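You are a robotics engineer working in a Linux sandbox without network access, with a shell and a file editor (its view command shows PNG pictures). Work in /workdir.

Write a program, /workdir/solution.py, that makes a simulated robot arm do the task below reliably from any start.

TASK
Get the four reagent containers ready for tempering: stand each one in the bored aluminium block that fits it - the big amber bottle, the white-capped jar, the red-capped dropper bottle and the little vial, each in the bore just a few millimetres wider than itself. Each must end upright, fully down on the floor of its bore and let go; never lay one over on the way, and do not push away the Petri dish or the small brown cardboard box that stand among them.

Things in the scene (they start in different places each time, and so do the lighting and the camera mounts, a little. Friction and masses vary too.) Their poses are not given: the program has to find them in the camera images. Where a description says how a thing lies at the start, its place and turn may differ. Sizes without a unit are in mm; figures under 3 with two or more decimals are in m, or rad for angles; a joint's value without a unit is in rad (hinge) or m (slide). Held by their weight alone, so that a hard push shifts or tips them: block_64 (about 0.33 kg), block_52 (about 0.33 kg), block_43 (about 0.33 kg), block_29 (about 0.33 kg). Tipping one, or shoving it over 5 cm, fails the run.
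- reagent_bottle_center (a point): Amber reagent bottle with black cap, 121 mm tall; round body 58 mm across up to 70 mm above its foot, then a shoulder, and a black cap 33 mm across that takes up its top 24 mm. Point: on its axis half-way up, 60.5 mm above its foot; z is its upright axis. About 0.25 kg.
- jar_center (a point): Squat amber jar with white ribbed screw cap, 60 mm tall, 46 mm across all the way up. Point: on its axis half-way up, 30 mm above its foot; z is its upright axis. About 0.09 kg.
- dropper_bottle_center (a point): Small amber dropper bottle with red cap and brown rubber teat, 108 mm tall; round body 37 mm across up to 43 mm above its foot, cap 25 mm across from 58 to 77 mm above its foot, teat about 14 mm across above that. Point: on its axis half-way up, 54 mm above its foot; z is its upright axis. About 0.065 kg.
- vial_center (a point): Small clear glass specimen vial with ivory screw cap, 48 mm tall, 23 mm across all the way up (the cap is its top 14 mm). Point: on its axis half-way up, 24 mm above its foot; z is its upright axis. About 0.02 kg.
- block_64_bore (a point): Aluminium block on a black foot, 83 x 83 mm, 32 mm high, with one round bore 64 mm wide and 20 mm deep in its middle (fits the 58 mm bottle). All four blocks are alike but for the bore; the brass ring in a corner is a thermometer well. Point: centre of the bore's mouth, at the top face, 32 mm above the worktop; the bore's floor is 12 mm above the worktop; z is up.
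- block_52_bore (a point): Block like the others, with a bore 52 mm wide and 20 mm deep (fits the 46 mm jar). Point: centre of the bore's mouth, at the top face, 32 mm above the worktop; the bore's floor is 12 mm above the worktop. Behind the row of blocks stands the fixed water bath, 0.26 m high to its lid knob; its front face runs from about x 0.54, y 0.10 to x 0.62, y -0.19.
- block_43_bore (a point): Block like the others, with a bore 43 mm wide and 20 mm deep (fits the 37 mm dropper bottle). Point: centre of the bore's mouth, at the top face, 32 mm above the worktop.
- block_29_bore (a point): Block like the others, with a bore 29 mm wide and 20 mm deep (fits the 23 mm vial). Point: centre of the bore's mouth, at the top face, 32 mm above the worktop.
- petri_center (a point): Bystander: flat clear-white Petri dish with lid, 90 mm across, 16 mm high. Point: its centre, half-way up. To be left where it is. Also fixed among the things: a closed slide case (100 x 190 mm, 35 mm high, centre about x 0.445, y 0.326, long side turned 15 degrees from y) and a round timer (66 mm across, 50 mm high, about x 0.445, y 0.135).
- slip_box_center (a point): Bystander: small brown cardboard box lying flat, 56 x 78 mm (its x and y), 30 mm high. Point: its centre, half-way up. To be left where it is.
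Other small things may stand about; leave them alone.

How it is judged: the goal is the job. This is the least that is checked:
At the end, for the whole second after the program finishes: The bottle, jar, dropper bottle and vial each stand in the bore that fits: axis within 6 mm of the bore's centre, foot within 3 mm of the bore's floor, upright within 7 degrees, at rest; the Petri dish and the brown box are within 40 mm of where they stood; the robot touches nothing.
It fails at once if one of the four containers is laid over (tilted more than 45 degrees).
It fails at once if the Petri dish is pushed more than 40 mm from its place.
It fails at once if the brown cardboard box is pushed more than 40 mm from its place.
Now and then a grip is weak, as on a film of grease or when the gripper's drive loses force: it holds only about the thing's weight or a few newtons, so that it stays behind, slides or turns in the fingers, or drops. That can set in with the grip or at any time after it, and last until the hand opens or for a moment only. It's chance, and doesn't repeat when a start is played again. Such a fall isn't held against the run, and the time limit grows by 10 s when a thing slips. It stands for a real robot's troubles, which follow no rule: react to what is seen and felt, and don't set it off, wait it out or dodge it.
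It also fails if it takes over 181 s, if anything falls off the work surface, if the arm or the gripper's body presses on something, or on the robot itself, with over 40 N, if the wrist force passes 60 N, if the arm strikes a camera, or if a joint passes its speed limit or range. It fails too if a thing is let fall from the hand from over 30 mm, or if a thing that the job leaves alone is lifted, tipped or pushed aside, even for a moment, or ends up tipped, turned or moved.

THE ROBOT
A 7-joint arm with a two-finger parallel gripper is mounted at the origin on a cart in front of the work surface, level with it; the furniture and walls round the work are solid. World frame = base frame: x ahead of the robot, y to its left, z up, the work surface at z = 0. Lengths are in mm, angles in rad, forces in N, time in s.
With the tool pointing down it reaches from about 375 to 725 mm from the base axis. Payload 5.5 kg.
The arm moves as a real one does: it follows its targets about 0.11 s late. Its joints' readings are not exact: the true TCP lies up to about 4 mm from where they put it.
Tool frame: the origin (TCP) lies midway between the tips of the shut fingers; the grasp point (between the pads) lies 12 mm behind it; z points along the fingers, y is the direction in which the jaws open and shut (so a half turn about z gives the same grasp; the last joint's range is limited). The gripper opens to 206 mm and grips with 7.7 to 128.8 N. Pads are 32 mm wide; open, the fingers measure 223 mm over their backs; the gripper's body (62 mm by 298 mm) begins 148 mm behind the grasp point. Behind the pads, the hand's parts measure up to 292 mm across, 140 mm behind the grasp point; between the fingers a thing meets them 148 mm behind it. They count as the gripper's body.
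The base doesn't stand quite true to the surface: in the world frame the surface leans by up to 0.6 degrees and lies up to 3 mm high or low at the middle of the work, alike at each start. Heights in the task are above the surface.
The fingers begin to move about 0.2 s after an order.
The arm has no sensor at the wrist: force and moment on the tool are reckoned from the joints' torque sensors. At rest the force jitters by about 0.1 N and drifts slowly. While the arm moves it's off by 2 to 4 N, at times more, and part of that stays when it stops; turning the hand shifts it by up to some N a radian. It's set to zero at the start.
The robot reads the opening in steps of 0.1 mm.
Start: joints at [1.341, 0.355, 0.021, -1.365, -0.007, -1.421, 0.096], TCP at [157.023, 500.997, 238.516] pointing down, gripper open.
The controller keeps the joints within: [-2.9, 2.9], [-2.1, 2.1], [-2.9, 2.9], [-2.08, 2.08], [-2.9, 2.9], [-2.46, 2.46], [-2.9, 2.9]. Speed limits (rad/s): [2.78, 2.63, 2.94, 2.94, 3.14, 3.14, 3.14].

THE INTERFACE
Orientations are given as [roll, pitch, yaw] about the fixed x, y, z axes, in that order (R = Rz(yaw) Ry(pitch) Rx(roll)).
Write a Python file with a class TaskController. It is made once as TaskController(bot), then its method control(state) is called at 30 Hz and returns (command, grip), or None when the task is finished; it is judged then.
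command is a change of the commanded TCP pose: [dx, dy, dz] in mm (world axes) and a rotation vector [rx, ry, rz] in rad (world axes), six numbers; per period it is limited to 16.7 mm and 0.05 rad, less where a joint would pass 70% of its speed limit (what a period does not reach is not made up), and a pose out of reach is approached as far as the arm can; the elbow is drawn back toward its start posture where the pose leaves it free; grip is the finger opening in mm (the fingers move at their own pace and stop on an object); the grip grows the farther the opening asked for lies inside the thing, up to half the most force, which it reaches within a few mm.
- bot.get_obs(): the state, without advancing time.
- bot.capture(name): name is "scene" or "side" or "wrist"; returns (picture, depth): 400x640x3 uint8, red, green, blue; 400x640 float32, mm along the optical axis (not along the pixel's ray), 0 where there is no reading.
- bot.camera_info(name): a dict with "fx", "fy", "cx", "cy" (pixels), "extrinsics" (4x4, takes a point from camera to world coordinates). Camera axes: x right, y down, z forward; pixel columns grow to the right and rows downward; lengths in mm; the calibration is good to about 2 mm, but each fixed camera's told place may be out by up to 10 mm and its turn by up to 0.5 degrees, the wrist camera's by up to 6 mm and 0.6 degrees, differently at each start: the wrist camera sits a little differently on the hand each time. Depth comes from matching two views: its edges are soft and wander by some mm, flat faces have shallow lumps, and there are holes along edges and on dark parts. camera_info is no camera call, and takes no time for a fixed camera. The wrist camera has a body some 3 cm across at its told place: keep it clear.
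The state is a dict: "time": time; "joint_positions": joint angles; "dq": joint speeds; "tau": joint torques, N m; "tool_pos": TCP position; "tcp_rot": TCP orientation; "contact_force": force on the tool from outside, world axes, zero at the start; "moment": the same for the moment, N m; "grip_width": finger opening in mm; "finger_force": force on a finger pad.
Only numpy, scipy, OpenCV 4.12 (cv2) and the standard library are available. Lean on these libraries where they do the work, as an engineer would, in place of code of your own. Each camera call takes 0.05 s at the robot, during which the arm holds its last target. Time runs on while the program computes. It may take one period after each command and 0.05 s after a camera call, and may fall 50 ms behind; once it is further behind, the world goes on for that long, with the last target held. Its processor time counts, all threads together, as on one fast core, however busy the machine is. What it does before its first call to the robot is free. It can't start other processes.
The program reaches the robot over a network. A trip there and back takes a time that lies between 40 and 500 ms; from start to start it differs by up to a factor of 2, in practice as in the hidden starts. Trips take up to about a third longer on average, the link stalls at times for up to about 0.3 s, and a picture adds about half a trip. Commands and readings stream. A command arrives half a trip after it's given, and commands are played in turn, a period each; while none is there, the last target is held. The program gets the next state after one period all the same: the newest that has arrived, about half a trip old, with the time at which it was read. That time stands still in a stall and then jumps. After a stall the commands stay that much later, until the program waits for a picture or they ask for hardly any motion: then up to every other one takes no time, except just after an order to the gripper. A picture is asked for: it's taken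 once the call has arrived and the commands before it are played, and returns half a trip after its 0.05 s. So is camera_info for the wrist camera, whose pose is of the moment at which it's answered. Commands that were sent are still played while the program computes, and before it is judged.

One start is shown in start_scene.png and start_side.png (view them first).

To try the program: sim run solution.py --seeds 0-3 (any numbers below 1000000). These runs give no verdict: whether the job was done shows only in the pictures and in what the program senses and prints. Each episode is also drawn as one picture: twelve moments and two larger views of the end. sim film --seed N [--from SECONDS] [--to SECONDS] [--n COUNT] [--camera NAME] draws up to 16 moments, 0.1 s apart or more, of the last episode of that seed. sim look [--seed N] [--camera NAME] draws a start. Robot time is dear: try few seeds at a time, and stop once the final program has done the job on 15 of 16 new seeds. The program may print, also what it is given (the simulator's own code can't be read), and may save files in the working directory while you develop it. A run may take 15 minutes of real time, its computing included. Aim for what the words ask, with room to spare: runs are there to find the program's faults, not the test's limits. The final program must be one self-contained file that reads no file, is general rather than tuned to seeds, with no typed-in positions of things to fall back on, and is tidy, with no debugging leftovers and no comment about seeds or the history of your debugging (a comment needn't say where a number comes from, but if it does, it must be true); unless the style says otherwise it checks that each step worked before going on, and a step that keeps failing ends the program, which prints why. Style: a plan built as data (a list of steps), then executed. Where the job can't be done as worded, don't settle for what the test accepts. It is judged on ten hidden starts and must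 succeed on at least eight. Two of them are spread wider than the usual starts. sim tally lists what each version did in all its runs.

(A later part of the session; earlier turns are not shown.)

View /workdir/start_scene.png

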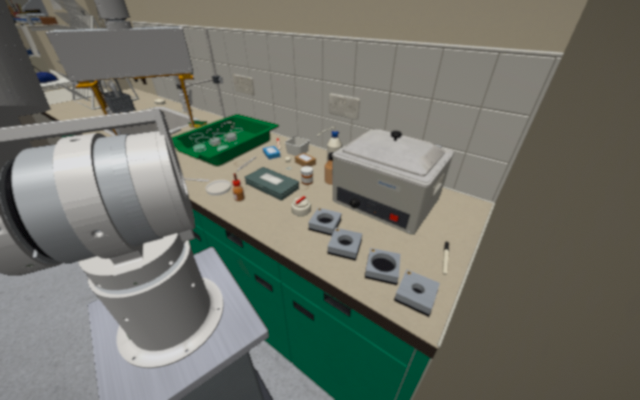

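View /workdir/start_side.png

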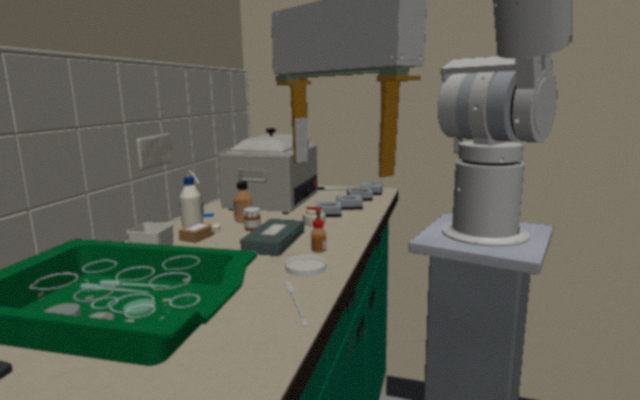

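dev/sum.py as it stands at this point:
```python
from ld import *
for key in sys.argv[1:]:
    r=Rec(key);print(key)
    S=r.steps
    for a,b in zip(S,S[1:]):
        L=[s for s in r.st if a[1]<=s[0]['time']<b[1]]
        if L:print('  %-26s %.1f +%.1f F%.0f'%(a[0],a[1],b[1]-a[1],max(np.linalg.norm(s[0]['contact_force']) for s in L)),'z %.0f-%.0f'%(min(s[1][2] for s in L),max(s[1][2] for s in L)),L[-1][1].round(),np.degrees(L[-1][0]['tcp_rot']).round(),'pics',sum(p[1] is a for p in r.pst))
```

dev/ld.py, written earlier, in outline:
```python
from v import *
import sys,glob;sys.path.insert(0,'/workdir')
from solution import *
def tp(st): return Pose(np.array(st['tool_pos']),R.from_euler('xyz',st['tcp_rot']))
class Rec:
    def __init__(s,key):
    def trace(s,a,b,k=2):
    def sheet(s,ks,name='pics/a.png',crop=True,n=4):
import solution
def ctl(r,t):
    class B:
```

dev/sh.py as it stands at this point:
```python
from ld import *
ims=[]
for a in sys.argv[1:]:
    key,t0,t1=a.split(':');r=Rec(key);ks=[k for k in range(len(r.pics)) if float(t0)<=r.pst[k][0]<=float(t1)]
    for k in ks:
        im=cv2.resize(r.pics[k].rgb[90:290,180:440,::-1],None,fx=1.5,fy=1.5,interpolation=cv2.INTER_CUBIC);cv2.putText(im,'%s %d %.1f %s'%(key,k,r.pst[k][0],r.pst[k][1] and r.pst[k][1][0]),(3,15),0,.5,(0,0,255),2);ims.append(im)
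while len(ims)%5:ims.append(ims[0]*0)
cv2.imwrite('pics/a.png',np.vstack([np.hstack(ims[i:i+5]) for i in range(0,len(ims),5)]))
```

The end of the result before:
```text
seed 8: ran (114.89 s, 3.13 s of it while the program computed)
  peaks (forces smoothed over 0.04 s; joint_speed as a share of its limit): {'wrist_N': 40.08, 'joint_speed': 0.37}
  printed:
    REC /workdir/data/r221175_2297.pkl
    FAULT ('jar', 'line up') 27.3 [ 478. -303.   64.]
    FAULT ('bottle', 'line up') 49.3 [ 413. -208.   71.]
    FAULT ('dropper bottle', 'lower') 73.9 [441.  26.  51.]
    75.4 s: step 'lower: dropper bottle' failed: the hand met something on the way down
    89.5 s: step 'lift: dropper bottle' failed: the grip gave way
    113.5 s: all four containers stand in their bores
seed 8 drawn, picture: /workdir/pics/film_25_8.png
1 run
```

```bash
cd /workdir; python3 dev/sum.py 2297; cat > dev/t14.py <<'E'
from ld import *
r=Rec('2297');r.trace(73.7,76.3,2);r.trace(89,90.3,3)
im,d,i,st=pickle.load(open('data/wall.dat','rb'))[0];P=cloud(d,i)[d>0];t=st['tool_pos'];print(t)
n=np.array([.2588,-.9659,0]);e=np.array([.9659,.2588,0]);q=P-t
a=np.zeros((1000,1280,3),np.uint8);a[:400,640:]=im[...,::-1]
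for u,w,z in zip(q@n,q@e,q[:,2]):
    if abs(w)<160 and abs(u)<200 and 0<z<650:a[int(990-z*1.5),int(320+u*1.5)]=(255,255,255) if w<0 else (0,255,255)
for u in range(-200,201,50):cv2.line(a,(int(320+u*1.5),0),(int(320+u*1.5),1000),(0,0,120))
for z in range(0,650,100):cv2.line(a,(0,int(990-z*1.5)),(640,int(990-z*1.5)),(0,0,120))
cv2.imwrite('pics/b.png',a)
E
python3 dev/t14.py; python3 dev/sh.py 2297:27:34 2297:49:56 2297:73:94
```

View /workdir/pics/b.png

View /workdir/pics/a.png

```text
2297
  survey                     0.0 +10.0 F8 z 238-295 [ 500. -120.  295.] [-180.   -0.   15.] pics 4
  approach: jar              10.0 +4.3 F5 z 80-295 [302. 305.  80.] [180.  -0.  81.] pics 1
  grasp: jar                 14.3 +3.8 F3 z 24-80 [302. 306.  24.] [180.  -0.  81.] pics 0
  lift: jar                  18.1 +1.2 F3 z 24-34 [302. 306.  34.] [180.  -0.  81.] pics 1
  carry: jar                 19.3 +6.9 F4 z 34-72 [ 478. -304.   68.] [-180.   -0.  108.] pics 0
  line up: jar               26.2 +1.8 F6 z 60-68 [ 478. -303.   60.] [180.  -0. 107.] pics 2
  lower: jar                 28.0 +1.3 F5 z 60-60 [ 478. -303.   60.] [-180.   -0.  107.] pics 1
  release: jar               29.3 +1.6 F7 z 60-94 [ 478. -303.   94.] [180.  -0. 107.] pics 1
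  approach: bottle           30.9 +4.6 F5 z 94-143 [518. 425. 143.] [180.  -0.  30.] pics 1
  grasp: bottle              35.5 +3.9 F12 z 32-143 [518. 423.  32.] [180.  -0.  30.] pics 0
  lift: bottle               39.4 +1.2 F21 z 32-42 [518. 423.  42.] [-180.   -0.   30.] pics 1
  carry: bottle              40.6 +7.4 F7 z 42-96 [ 413. -208.   75.] [-180.    0.   30.] pics 0
  line up: bottle            48.1 +2.0 F10 z 68-75 [ 413. -208.   68.] [180.  -0.  30.] pics 2
  lower: bottle              50.1 +1.3 F25 z 68-68 [ 413. -208.   68.] [-180.   -0.   30.] pics 1
  release: bottle            51.4 +2.2 F43 z 68-156 [ 413. -208.  156.] [-180.   -0.   30.] pics 1
  approach: dropper bottle   53.6 +4.5 F4 z 129-156 [632. 226. 129.] [-180.   -0.   91.] pics 1
  grasp: dropper bottle      58.1 +3.7 F4 z 23-129 [631. 228.  23.] [-180.   -0.   91.] pics 0
  lift: dropper bottle       61.8 +1.1 F3 z 23-33 [631. 228.  33.] [180.  -0.  91.] pics 1
  carry: dropper bottle      62.9 +5.6 F4 z 33-88 [441.  27.  68.] [180.  -0.  36.] pics 0
  line up: dropper bottle    68.5 +4.9 F4 z 51-68 [441.  26.  51.] [180.  -0.  36.] pics 2
  lower: dropper bottle      73.4 +2.0 F38 z 40-51 [441.  26.  51.] [-180.    0.   36.] pics 1
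  recover: dropper bottle    75.4 +0.8 F3 z 51-51 [441.  26.  51.] [180.  -0.  36.] pics 1
  set down: dropper bottle   76.2 +8.5 F6 z 32-131 [501. -54. 131.] [180.  -0.  19.] pics 1
  approach: dropper bottle   84.7 +1.0 F6 z 127-131 [499. -54. 127.] [-180.   -0.   30.] pics 1
  grasp: dropper bottle      85.7 +3.6 F4 z 21-127 [500. -54.  21.] [-180.   -0.   30.] pics 0
  lift: dropper bottle       89.3 +0.2 F3 z 21-21 [500. -54.  21.] [-180.   -0.   30.] pics 0
  recover: dropper bottle    89.5 +0.8 F4 z 21-21 [500. -54.  21.] [180.  -0.  30.] pics 1
  set down: dropper bottle   90.3 +3.4 F5 z 21-132 [500. -54. 132.] [180.  -0.  30.] pics 1
  approach: dropper bottle   93.7 +1.3 F4 z 128-132 [500. -54. 128.] [180.  -0.  30.] pics 1
  grasp: dropper bottle      95.0 +3.7 F6 z 21-128 [500. -54.  21.] [-180.   -0.   30.] pics 0
  lift: dropper bottle       98.7 +1.1 F4 z 21-31 [500. -54.  31.] [-180.   -0.   30.] pics 1
  carry: dropper bottle      99.8 +3.1 F5 z 31-71 [440.  26.  69.] [180.  -0.  29.] pics 0
  line up: dropper bottle    102.8 +5.9 F4 z 52-69 [441.  26.  52.] [-180.   -0.   30.] pics 3
  lower: dropper bottle      108.7 +2.1 F4 z 34-52 [441.  26.  34.] [-180.   -0.   30.] pics 1
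  release: dropper bottle    110.9 +2.5 F4 z 34-144 [441.  26. 144.] [-180.   -0.   30.] pics 1
73.88 [440.6  26.1  50.7] [-0.   0.3  0.2] [-0.8  3.4  0.2] g 36.0 36.3 64.4 lower: dropper bottle
73.94 [440.6  26.1  50.6] [-0.   0.3  0.2] [-0.8  3.4  0.2] g 36.0 36.3 64.4 lower: dropper bottle
74.01 [440.6  26.1  50.5] [-0.   0.3  0.3] [-0.8  3.4  0.2] g 36.0 36.3 64.4 lower: dropper bottle
74.08 [440.6  26.1  50.3] [-0.   0.3  0.5] [-0.8  3.3  0.1] g 36.0 36.3 64.4 lower: dropper bottle
74.14 [440.6  26.1  49.8] [-0.   0.2  1. ] [-0.9  3.3  0.1] g 36.0 36.3 64.4 lower: dropper bottle
74.21 [440.6  26.1  49.1] [0.  0.3 1.7] [-0.6  3.5  0.2] g 36.0 36.3 64.4 lower: dropper bottle
74.28 [440.6  26.1  48. ] [0.1 0.4 2.6] [-0.9  3.4  0.7] g 36.0 36.3 64.4 lower: dropper bottle
74.34 [440.6  26.1  46.8] [0.2 0.4 3.7] [-1.   3.1  0.5] g 36.0 36.3 64.4 lower: dropper bottle
74.41 [440.6  26.1  45.3] [0.4 0.4 4.9] [-1.   3.1  0.8] g 36.0 36.3 64.4 lower: dropper bottle
74.47 [440.6  26.1  43.7] [0.7 0.4 6. ] [-0.8  2.9  1.2] g 36.0 36.3 64.4 lower: dropper bottle
74.54 [440.6  26.1  42.1] [0.8 0.3 6.7] [-1.8  4.1  8.6] g 36.0 36.3 64.4 lower: dropper bottle
74.61 [440.6  26.1  40.5] [0.9 0.3 7.1] [-3.2  5.7 19.8] g 36.0 36.3 64.4 lower: dropper bottle
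74.67 [440.6  26.1  41.7] [1.  0.2 4.5] [-5.   7.  27.1] g 36.0 36.3 64.4 lower: dropper bottle
74.74 [440.6  26.1  45.7] [ 1.2  0.2 -0.8] [-6.1  8.1 32.1] g 36.0 36.3 64.4 lower: dropper bottle
74.81 [440.6  26.1  47.7] [ 1.4  0.1 -4.3] [-6.4  8.8 36. ] g 36.0 36.3 64.4 lower: dropper bottle
74.87 [440.6  26.1  47.7] [ 1.4  0.1 -5.2] [-1.7  7.9 35.5] g 36.0 36.3 64.4 lower: dropper bottle
74.93 [440.6  26.1  47.9] [ 1.4  0.1 -5.4] [-0.   6.7 27.3] g 36.0 36.4 17.9 lower: dropper bottle
75.01 [440.6  26.1  48.5] [-0.5  0.  -5.4] [-1.   2.6 -0.3] g 36.0 36.4 17.5 lower: dropper bottle
75.08 [440.6  26.1  49.4] [-2.1 -0.  -5.6] [-0.6  2.6 -1. ] g 36.0 36.4 17.5 lower: dropper bottle
75.13 [440.6  26.1  50.1] [-2.6 -0.2 -5.8] [-0.6  2.4 -1.4] g 36.0 36.4 17.5 lower: dropper bottle
75.21 [440.6  26.1  50.6] [-2.2 -0.2 -5. ] [-0.6  1.9 -1.3] g 36.0 36.4 17.5 lower: dropper bottle
75.28 [440.6  26.1  50.7] [-1.4  0.  -3.5] [-0.6  2.  -1.2] g 36.0 36.4 17.5 lower: dropper bottle
75.34 [440.6  26.1  50.7] [-0.5  0.2 -1.9] [-1.   1.9 -1.1] g 36.0 36.4 17.5 lower: dropper bottle
75.41 [440.6  26.1  50.7] [ 0.2  0.3 -0.6] [-1.1  2.4 -0.9] g 36.0 36.4 17.5 recover: dropper bottle
75.47 [440.6  26.1  50.7] [0.5 0.3 0.2] [-1.2  2.3 -0.6] g 36.0 36.4 17.5 recover: dropper bottle
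75.54 [440.6  26.1  50.7] [0.4 0.3 0.4] [-1.4  2.4 -0.9] g 36.0 36.4 17.5 recover: dropper bottle
75.61 [440.6  26.1  50.7] [0.3 0.2 0.4] [-1.3  2.5 -0.9] g 36.0 36.4 17.5 recover: dropper bottle
75.62 [440.6  26.1  50.7] [0.3 0.2 0.4] [-1.3  2.5 -0.9] g 36.0 36.4 17.5 recover: dropper bottle
75.74 [440.6  26.1  50.7] [0.3 0.2 0.4] [-1.3  2.4 -0.9] g 36.0 36.4 17.5 recover: dropper bottle
75.80 [440.6  26.1  50.7] [0.3 0.3 0.4] [-1.2  2.6 -0.8] g 36.0 36.4 17.5 recover: dropper bottle
75.88 [440.6  26.1  50.7] [0.3 0.4 0.3] [-1.2  2.5 -0.7] g 36.0 36.4 17.5 recover: dropper bottle
75.94 [440.6  26.1  50.7] [0.3 0.3 0.3] [-1.2  2.5 -0.8] g 36.0 36.4 17.5 recover: dropper bottle
76.01 [440.6  26.1  50.7] [0.3 0.3 0.3] [-1.2  2.6 -0.8] g 36.0 36.4 17.5 recover: dropper bottle
76.08 [440.6  26.1  50.7] [0.4 0.3 0.4] [-1.3  2.7 -0.8] g 36.0 36.4 17.5 recover: dropper bottle
76.14 [440.6  26.1  50.7] [0.5 0.4 0.6] [-1.4  2.6 -0.6] g 36.0 36.4 17.5 recover: dropper bottle
89.00 [500.2 -53.8  21. ] [-0.1  0.4  0.4] [-0.3  3.1 -0.7] g 25.0 61.2 0.0 grasp: dropper bottle
89.10 [500.2 -53.8  21. ] [-0.3  0.4  0.2] [-0.4  3.3 -0.2] g 19.0 44.3 0.0 grasp: dropper bottle
89.20 [500.2 -53.8  21. ] [-0.4  0.4  0.1] [-0.1  3.6  1.1] g 17.0 36.5 64.6 grasp: dropper bottle
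89.30 [500.2 -53.8  21. ] [-0.5  0.4  0.1] [-0.3  3.4  0.1] g 17.0 36.4 64.4 grasp: dropper bottle
89.31 [500.2 -53.8  21. ] [-0.5  0.3  0.1] [-0.2  3.4  0.3] g 17.0 36.4 64.4 lift: dropper bottle
89.50 [500.2 -53.8  21. ] [-0.6  0.4  0.1] [-0.3  3.6  0.4] g 17.0 37.3 7.8 recover: dropper bottle
89.60 [500.2 -53.8  21. ] [-0.6  0.4  0.1] [-0.4  3.5  0.4] g 17.0 37.3 7.7 recover: dropper bottle
89.70 [500.2 -53.8  21. ] [-0.7  0.4  0. ] [-0.3  3.4  0.4] g 17.0 37.3 7.7 recover: dropper bottle
89.80 [500.2 -53.8  21. ] [-0.8  0.3 -0. ] [-0.1  3.3  0.3] g 17.0 37.3 7.7 recover: dropper bottle
89.90 [500.2 -53.8  21. ] [-0.8  0.3 -0. ] [-0.4  3.4 -0.2] g 17.0 37.3 7.7 recover: dropper bottle
90.00 [500.2 -53.8  21. ] [-0.4  0.4  0.1] [-0.7  3.4 -1.1] g 17.0 37.3 7.7 recover: dropper bottle
90.10 [500.2 -53.8  21. ] [0.  0.4 0.2] [-1.   3.6 -0.9] g 17.0 37.2 7.7 recover: dropper bottle
90.20 [500.2 -53.8  21. ] [0.3 0.4 0.4] [-1.   3.4 -0.7] g 17.0 36.5 7.4 recover: dropper bottle
[ 478.338 -302.736   59.916]
```

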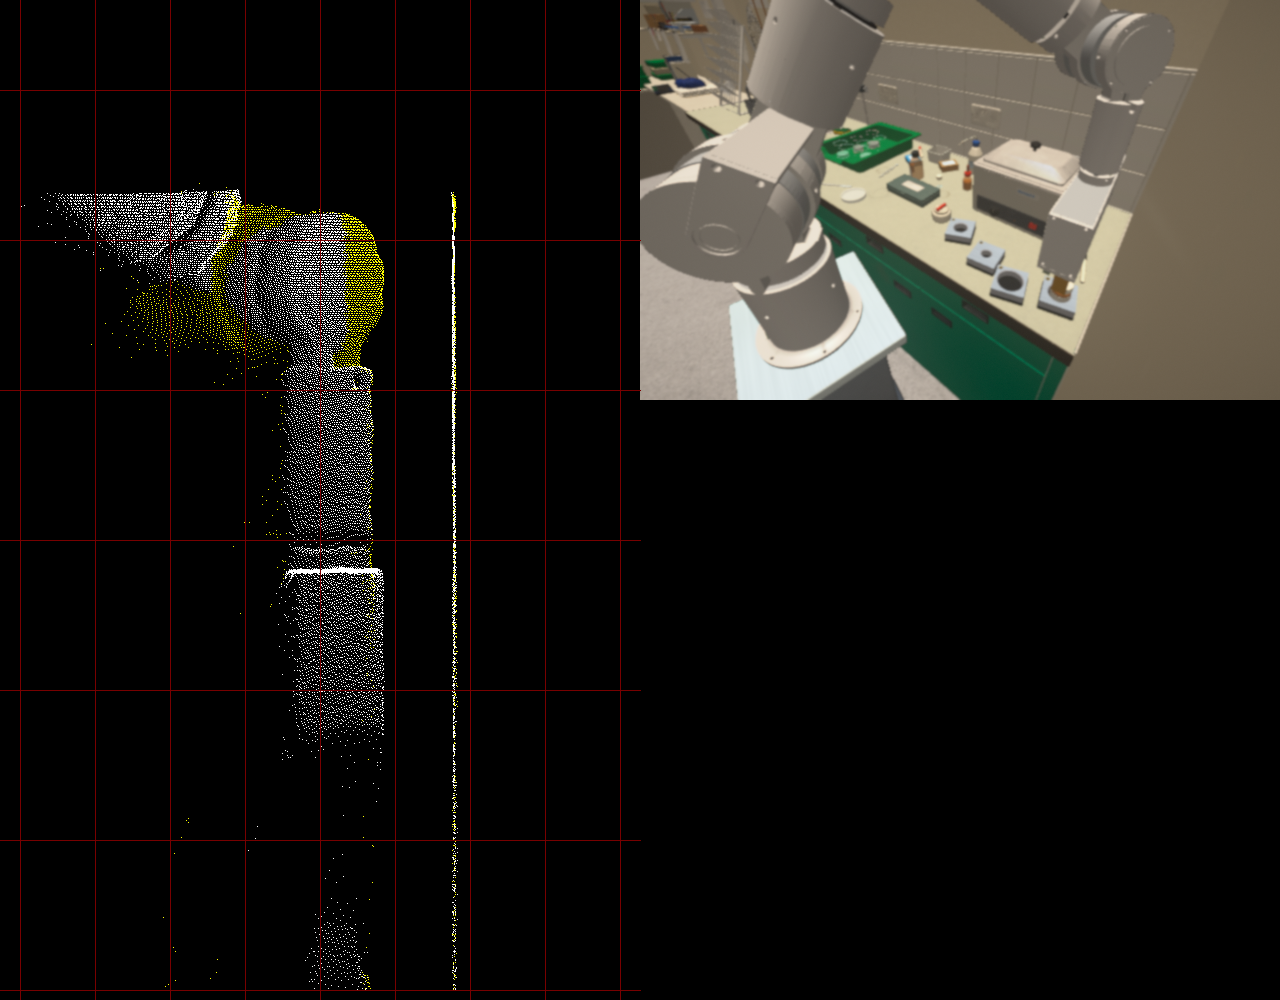

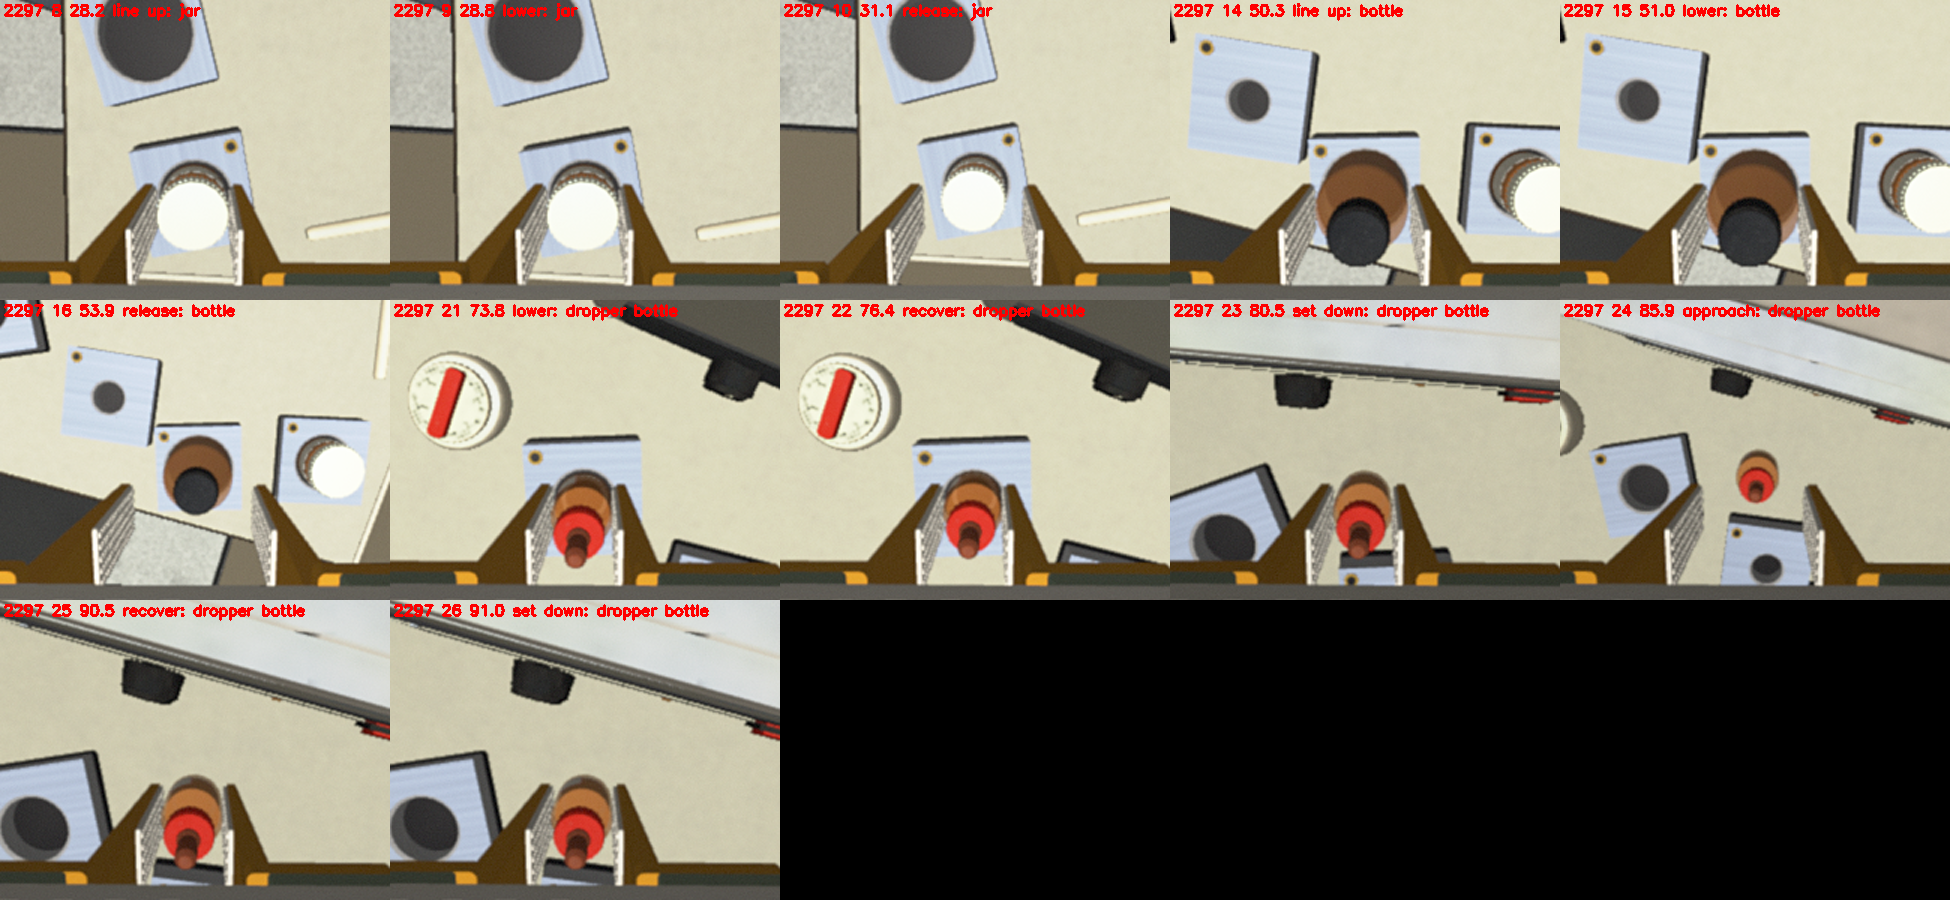

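```bash
cd /workdir; python3 - <<'E'
import sys;sys.path.insert(0,'dev')
from ld import *
r=Rec('2297');r.trace(49.3,52.2,3);r.trace(38.6,40.2,3)
E
```

```text
49.31 [ 413.1 -208.1   70.9] [ 0.  -0.1  4.3] [-2.2  3.4 -3. ] g 26.0 57.0 64.4 line up: bottle
49.41 [ 413.2 -207.9   69.1] [ 0.4 -0.2  5.5] [-2.   4.  -2.9] g 26.0 57.0 64.4 line up: bottle
49.51 [ 413.2 -207.8   68.5] [ 0.9 -0.2  5.2] [-2.   3.9 -2.9] g 26.0 57.0 64.4 line up: bottle
49.61 [ 413.2 -207.8   68.5] [ 1.2 -0.1  4. ] [-2.2  4.2 -2.4] g 26.0 57.0 64.4 line up: bottle
49.71 [ 413.2 -207.8   68.5] [1.  0.2 2.6] [-4.3  7.7  4.8] g 26.0 59.2 5.5 line up: bottle
49.81 [ 413.2 -207.8   68.5] [0.8 0.2 1.6] [-1.   4.8  0.5] g 26.0 59.5 0.3 line up: bottle
49.91 [ 413.2 -207.8   68.5] [0.6 0.3 1. ] [-1.4  4.3  0.3] g 26.0 59.5 0.0 line up: bottle
50.01 [ 413.2 -207.8   68.5] [0.5 0.2 0.8] [-1.7  4.6  0.9] g 26.0 59.5 0.3 line up: bottle
50.11 [ 413.2 -207.8   68.5] [0.4 0.3 0.7] [-1.3  4.2  0.3] g 26.0 59.5 0.0 lower: bottle
50.68 [ 413.2 -207.8   68.5] [0.  0.4 0.3] [-2.4  4.8  2.4] g 26.0 56.7 64.4 lower: bottle
50.78 [ 413.2 -207.8   68.5] [0.  0.4 0.3] [-2.3  4.9  2.4] g 56.4 56.7 64.4 lower: bottle
51.14 [ 413.2 -207.8   68.5] [0.1 0.3 0.3] [-5.1  7.2 13.4] g 56.4 56.7 64.4 lower: bottle
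51.24 [ 413.2 -207.8   68.5] [0.1 0.3 0.3] [-5.2  7.1 13.4] g 56.4 56.7 64.4 lower: bottle
51.34 [ 413.2 -207.8   68.5] [0.2 0.3 0.3] [-6.   7.  16.1] g 56.4 56.7 64.4 lower: bottle
51.44 [ 413.2 -207.8   68.5] [0.2 0.3 0.3] [-8.7  9.7 24.7] g 74.0 56.7 64.5 release: bottle
51.54 [ 413.2 -207.8   68.5] [0.3 0.2 0.2] [-8.7 10.1 27.8] g 74.0 57.1 30.2 release: bottle
51.64 [ 413.2 -207.8   68.5] [0.3 0.2 0.2] [-10.3  11.6  33.4] g 74.0 57.1 29.6 release: bottle
51.74 [ 413.2 -207.8   68.5] [0.3 0.2 0.2] [-11.7  12.9  39.3] g 74.0 57.1 29.6 release: bottle
51.84 [ 413.2 -207.8   68.5] [ 0.3  0.3 -0.1] [-1.6  4.2  0.1] g 74.0 69.1 0.0 release: bottle
51.94 [ 413.2 -207.8   68.5] [-0.2  0.5 -0.5] [-1.5  4.   0.1] g 74.0 73.4 0.0 release: bottle
52.04 [ 413.2 -207.8   69. ] [-0.2  0.5 -1.1] [-1.3  4.1  0.2] g 74.0 73.9 0.0 release: bottle
52.14 [ 413.2 -207.8   71.1] [-0.2  0.4 -3.1] [-1.4  4.2  0.2] g 74.0 74.0 0.0 release: bottle
38.62 [517.8 423.1  31.6] [0.2 0.3 0.5] [-1.   3.1  0.9] g 58.0 84.0 0.0 grasp: bottle
38.72 [517.8 423.1  31.6] [0.  0.1 0.4] [-1.   3.2  0.7] g 52.0 84.0 0.0 grasp: bottle
38.82 [517.8 423.1  31.6] [-0.1  0.1  0.3] [-0.9  3.2  0.8] g 46.0 82.2 0.0 grasp: bottle
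38.92 [517.8 423.1  31.6] [-0.1 -0.   0.2] [-1.   3.4  0.8] g 40.0 65.3 0.0 grasp: bottle
39.02 [517.8 423.1  31.6] [-0.4  0.3  0.1] [0.7 0.7 6.9] g 34.0 58.1 64.4 grasp: bottle
39.12 [517.8 423.1  31.6] [-0.4  0.6  0.1] [-0.6 -0.5 10.7] g 28.0 58.0 64.4 grasp: bottle
39.22 [517.8 423.1  31.6] [-0.5  0.7  0.1] [-0.8 -0.7 11.5] g 26.0 58.0 64.4 grasp: bottle
39.32 [517.8 423.1  31.6] [-0.5  0.7  0.1] [-1.  -0.6 11.9] g 26.0 58.0 64.4 grasp: bottle
39.42 [517.8 423.1  31.6] [-0.5  0.8  0.1] [-0.8 -1.1 12.5] g 26.0 58.0 64.4 lift: bottle
39.52 [517.8 423.1  31.7] [-0.5  0.9  0. ] [-0.7 -1.2 13.2] g 26.0 58.0 64.4 lift: bottle
39.62 [517.8 423.1  32.4] [-0.5  1.  -0.7] [-0.8 -1.5 13.7] g 26.0 58.0 64.4 lift: bottle
39.72 [517.8 423.1  34.3] [-0.5  1.1 -2.5] [-0.8 -1.7 14.2] g 26.0 58.0 64.4 lift: bottle
39.80 [517.8 423.1  37.1] [-0.5  1.1 -5.4] [-0.7 -2.  14.9] g 26.0 58.0 64.4 lift: bottle
39.80 [517.8 423.1  39.7] [-0.5  1.1 -8. ] [-0.7 -2.  14.9] g 26.0 58.0 64.4 lift: bottle
40.02 [517.8 423.1  41.2] [-0.5  1.3 -9.4] [-0.4 -1.7 19.4] g 26.0 58.0 64.4 lift: bottle
40.12 [517.8 423.1  41.6] [-0.7  1.3 -9.8] [0.3 3.  0.6] g 26.0 58.0 64.4 lift: bottle
```

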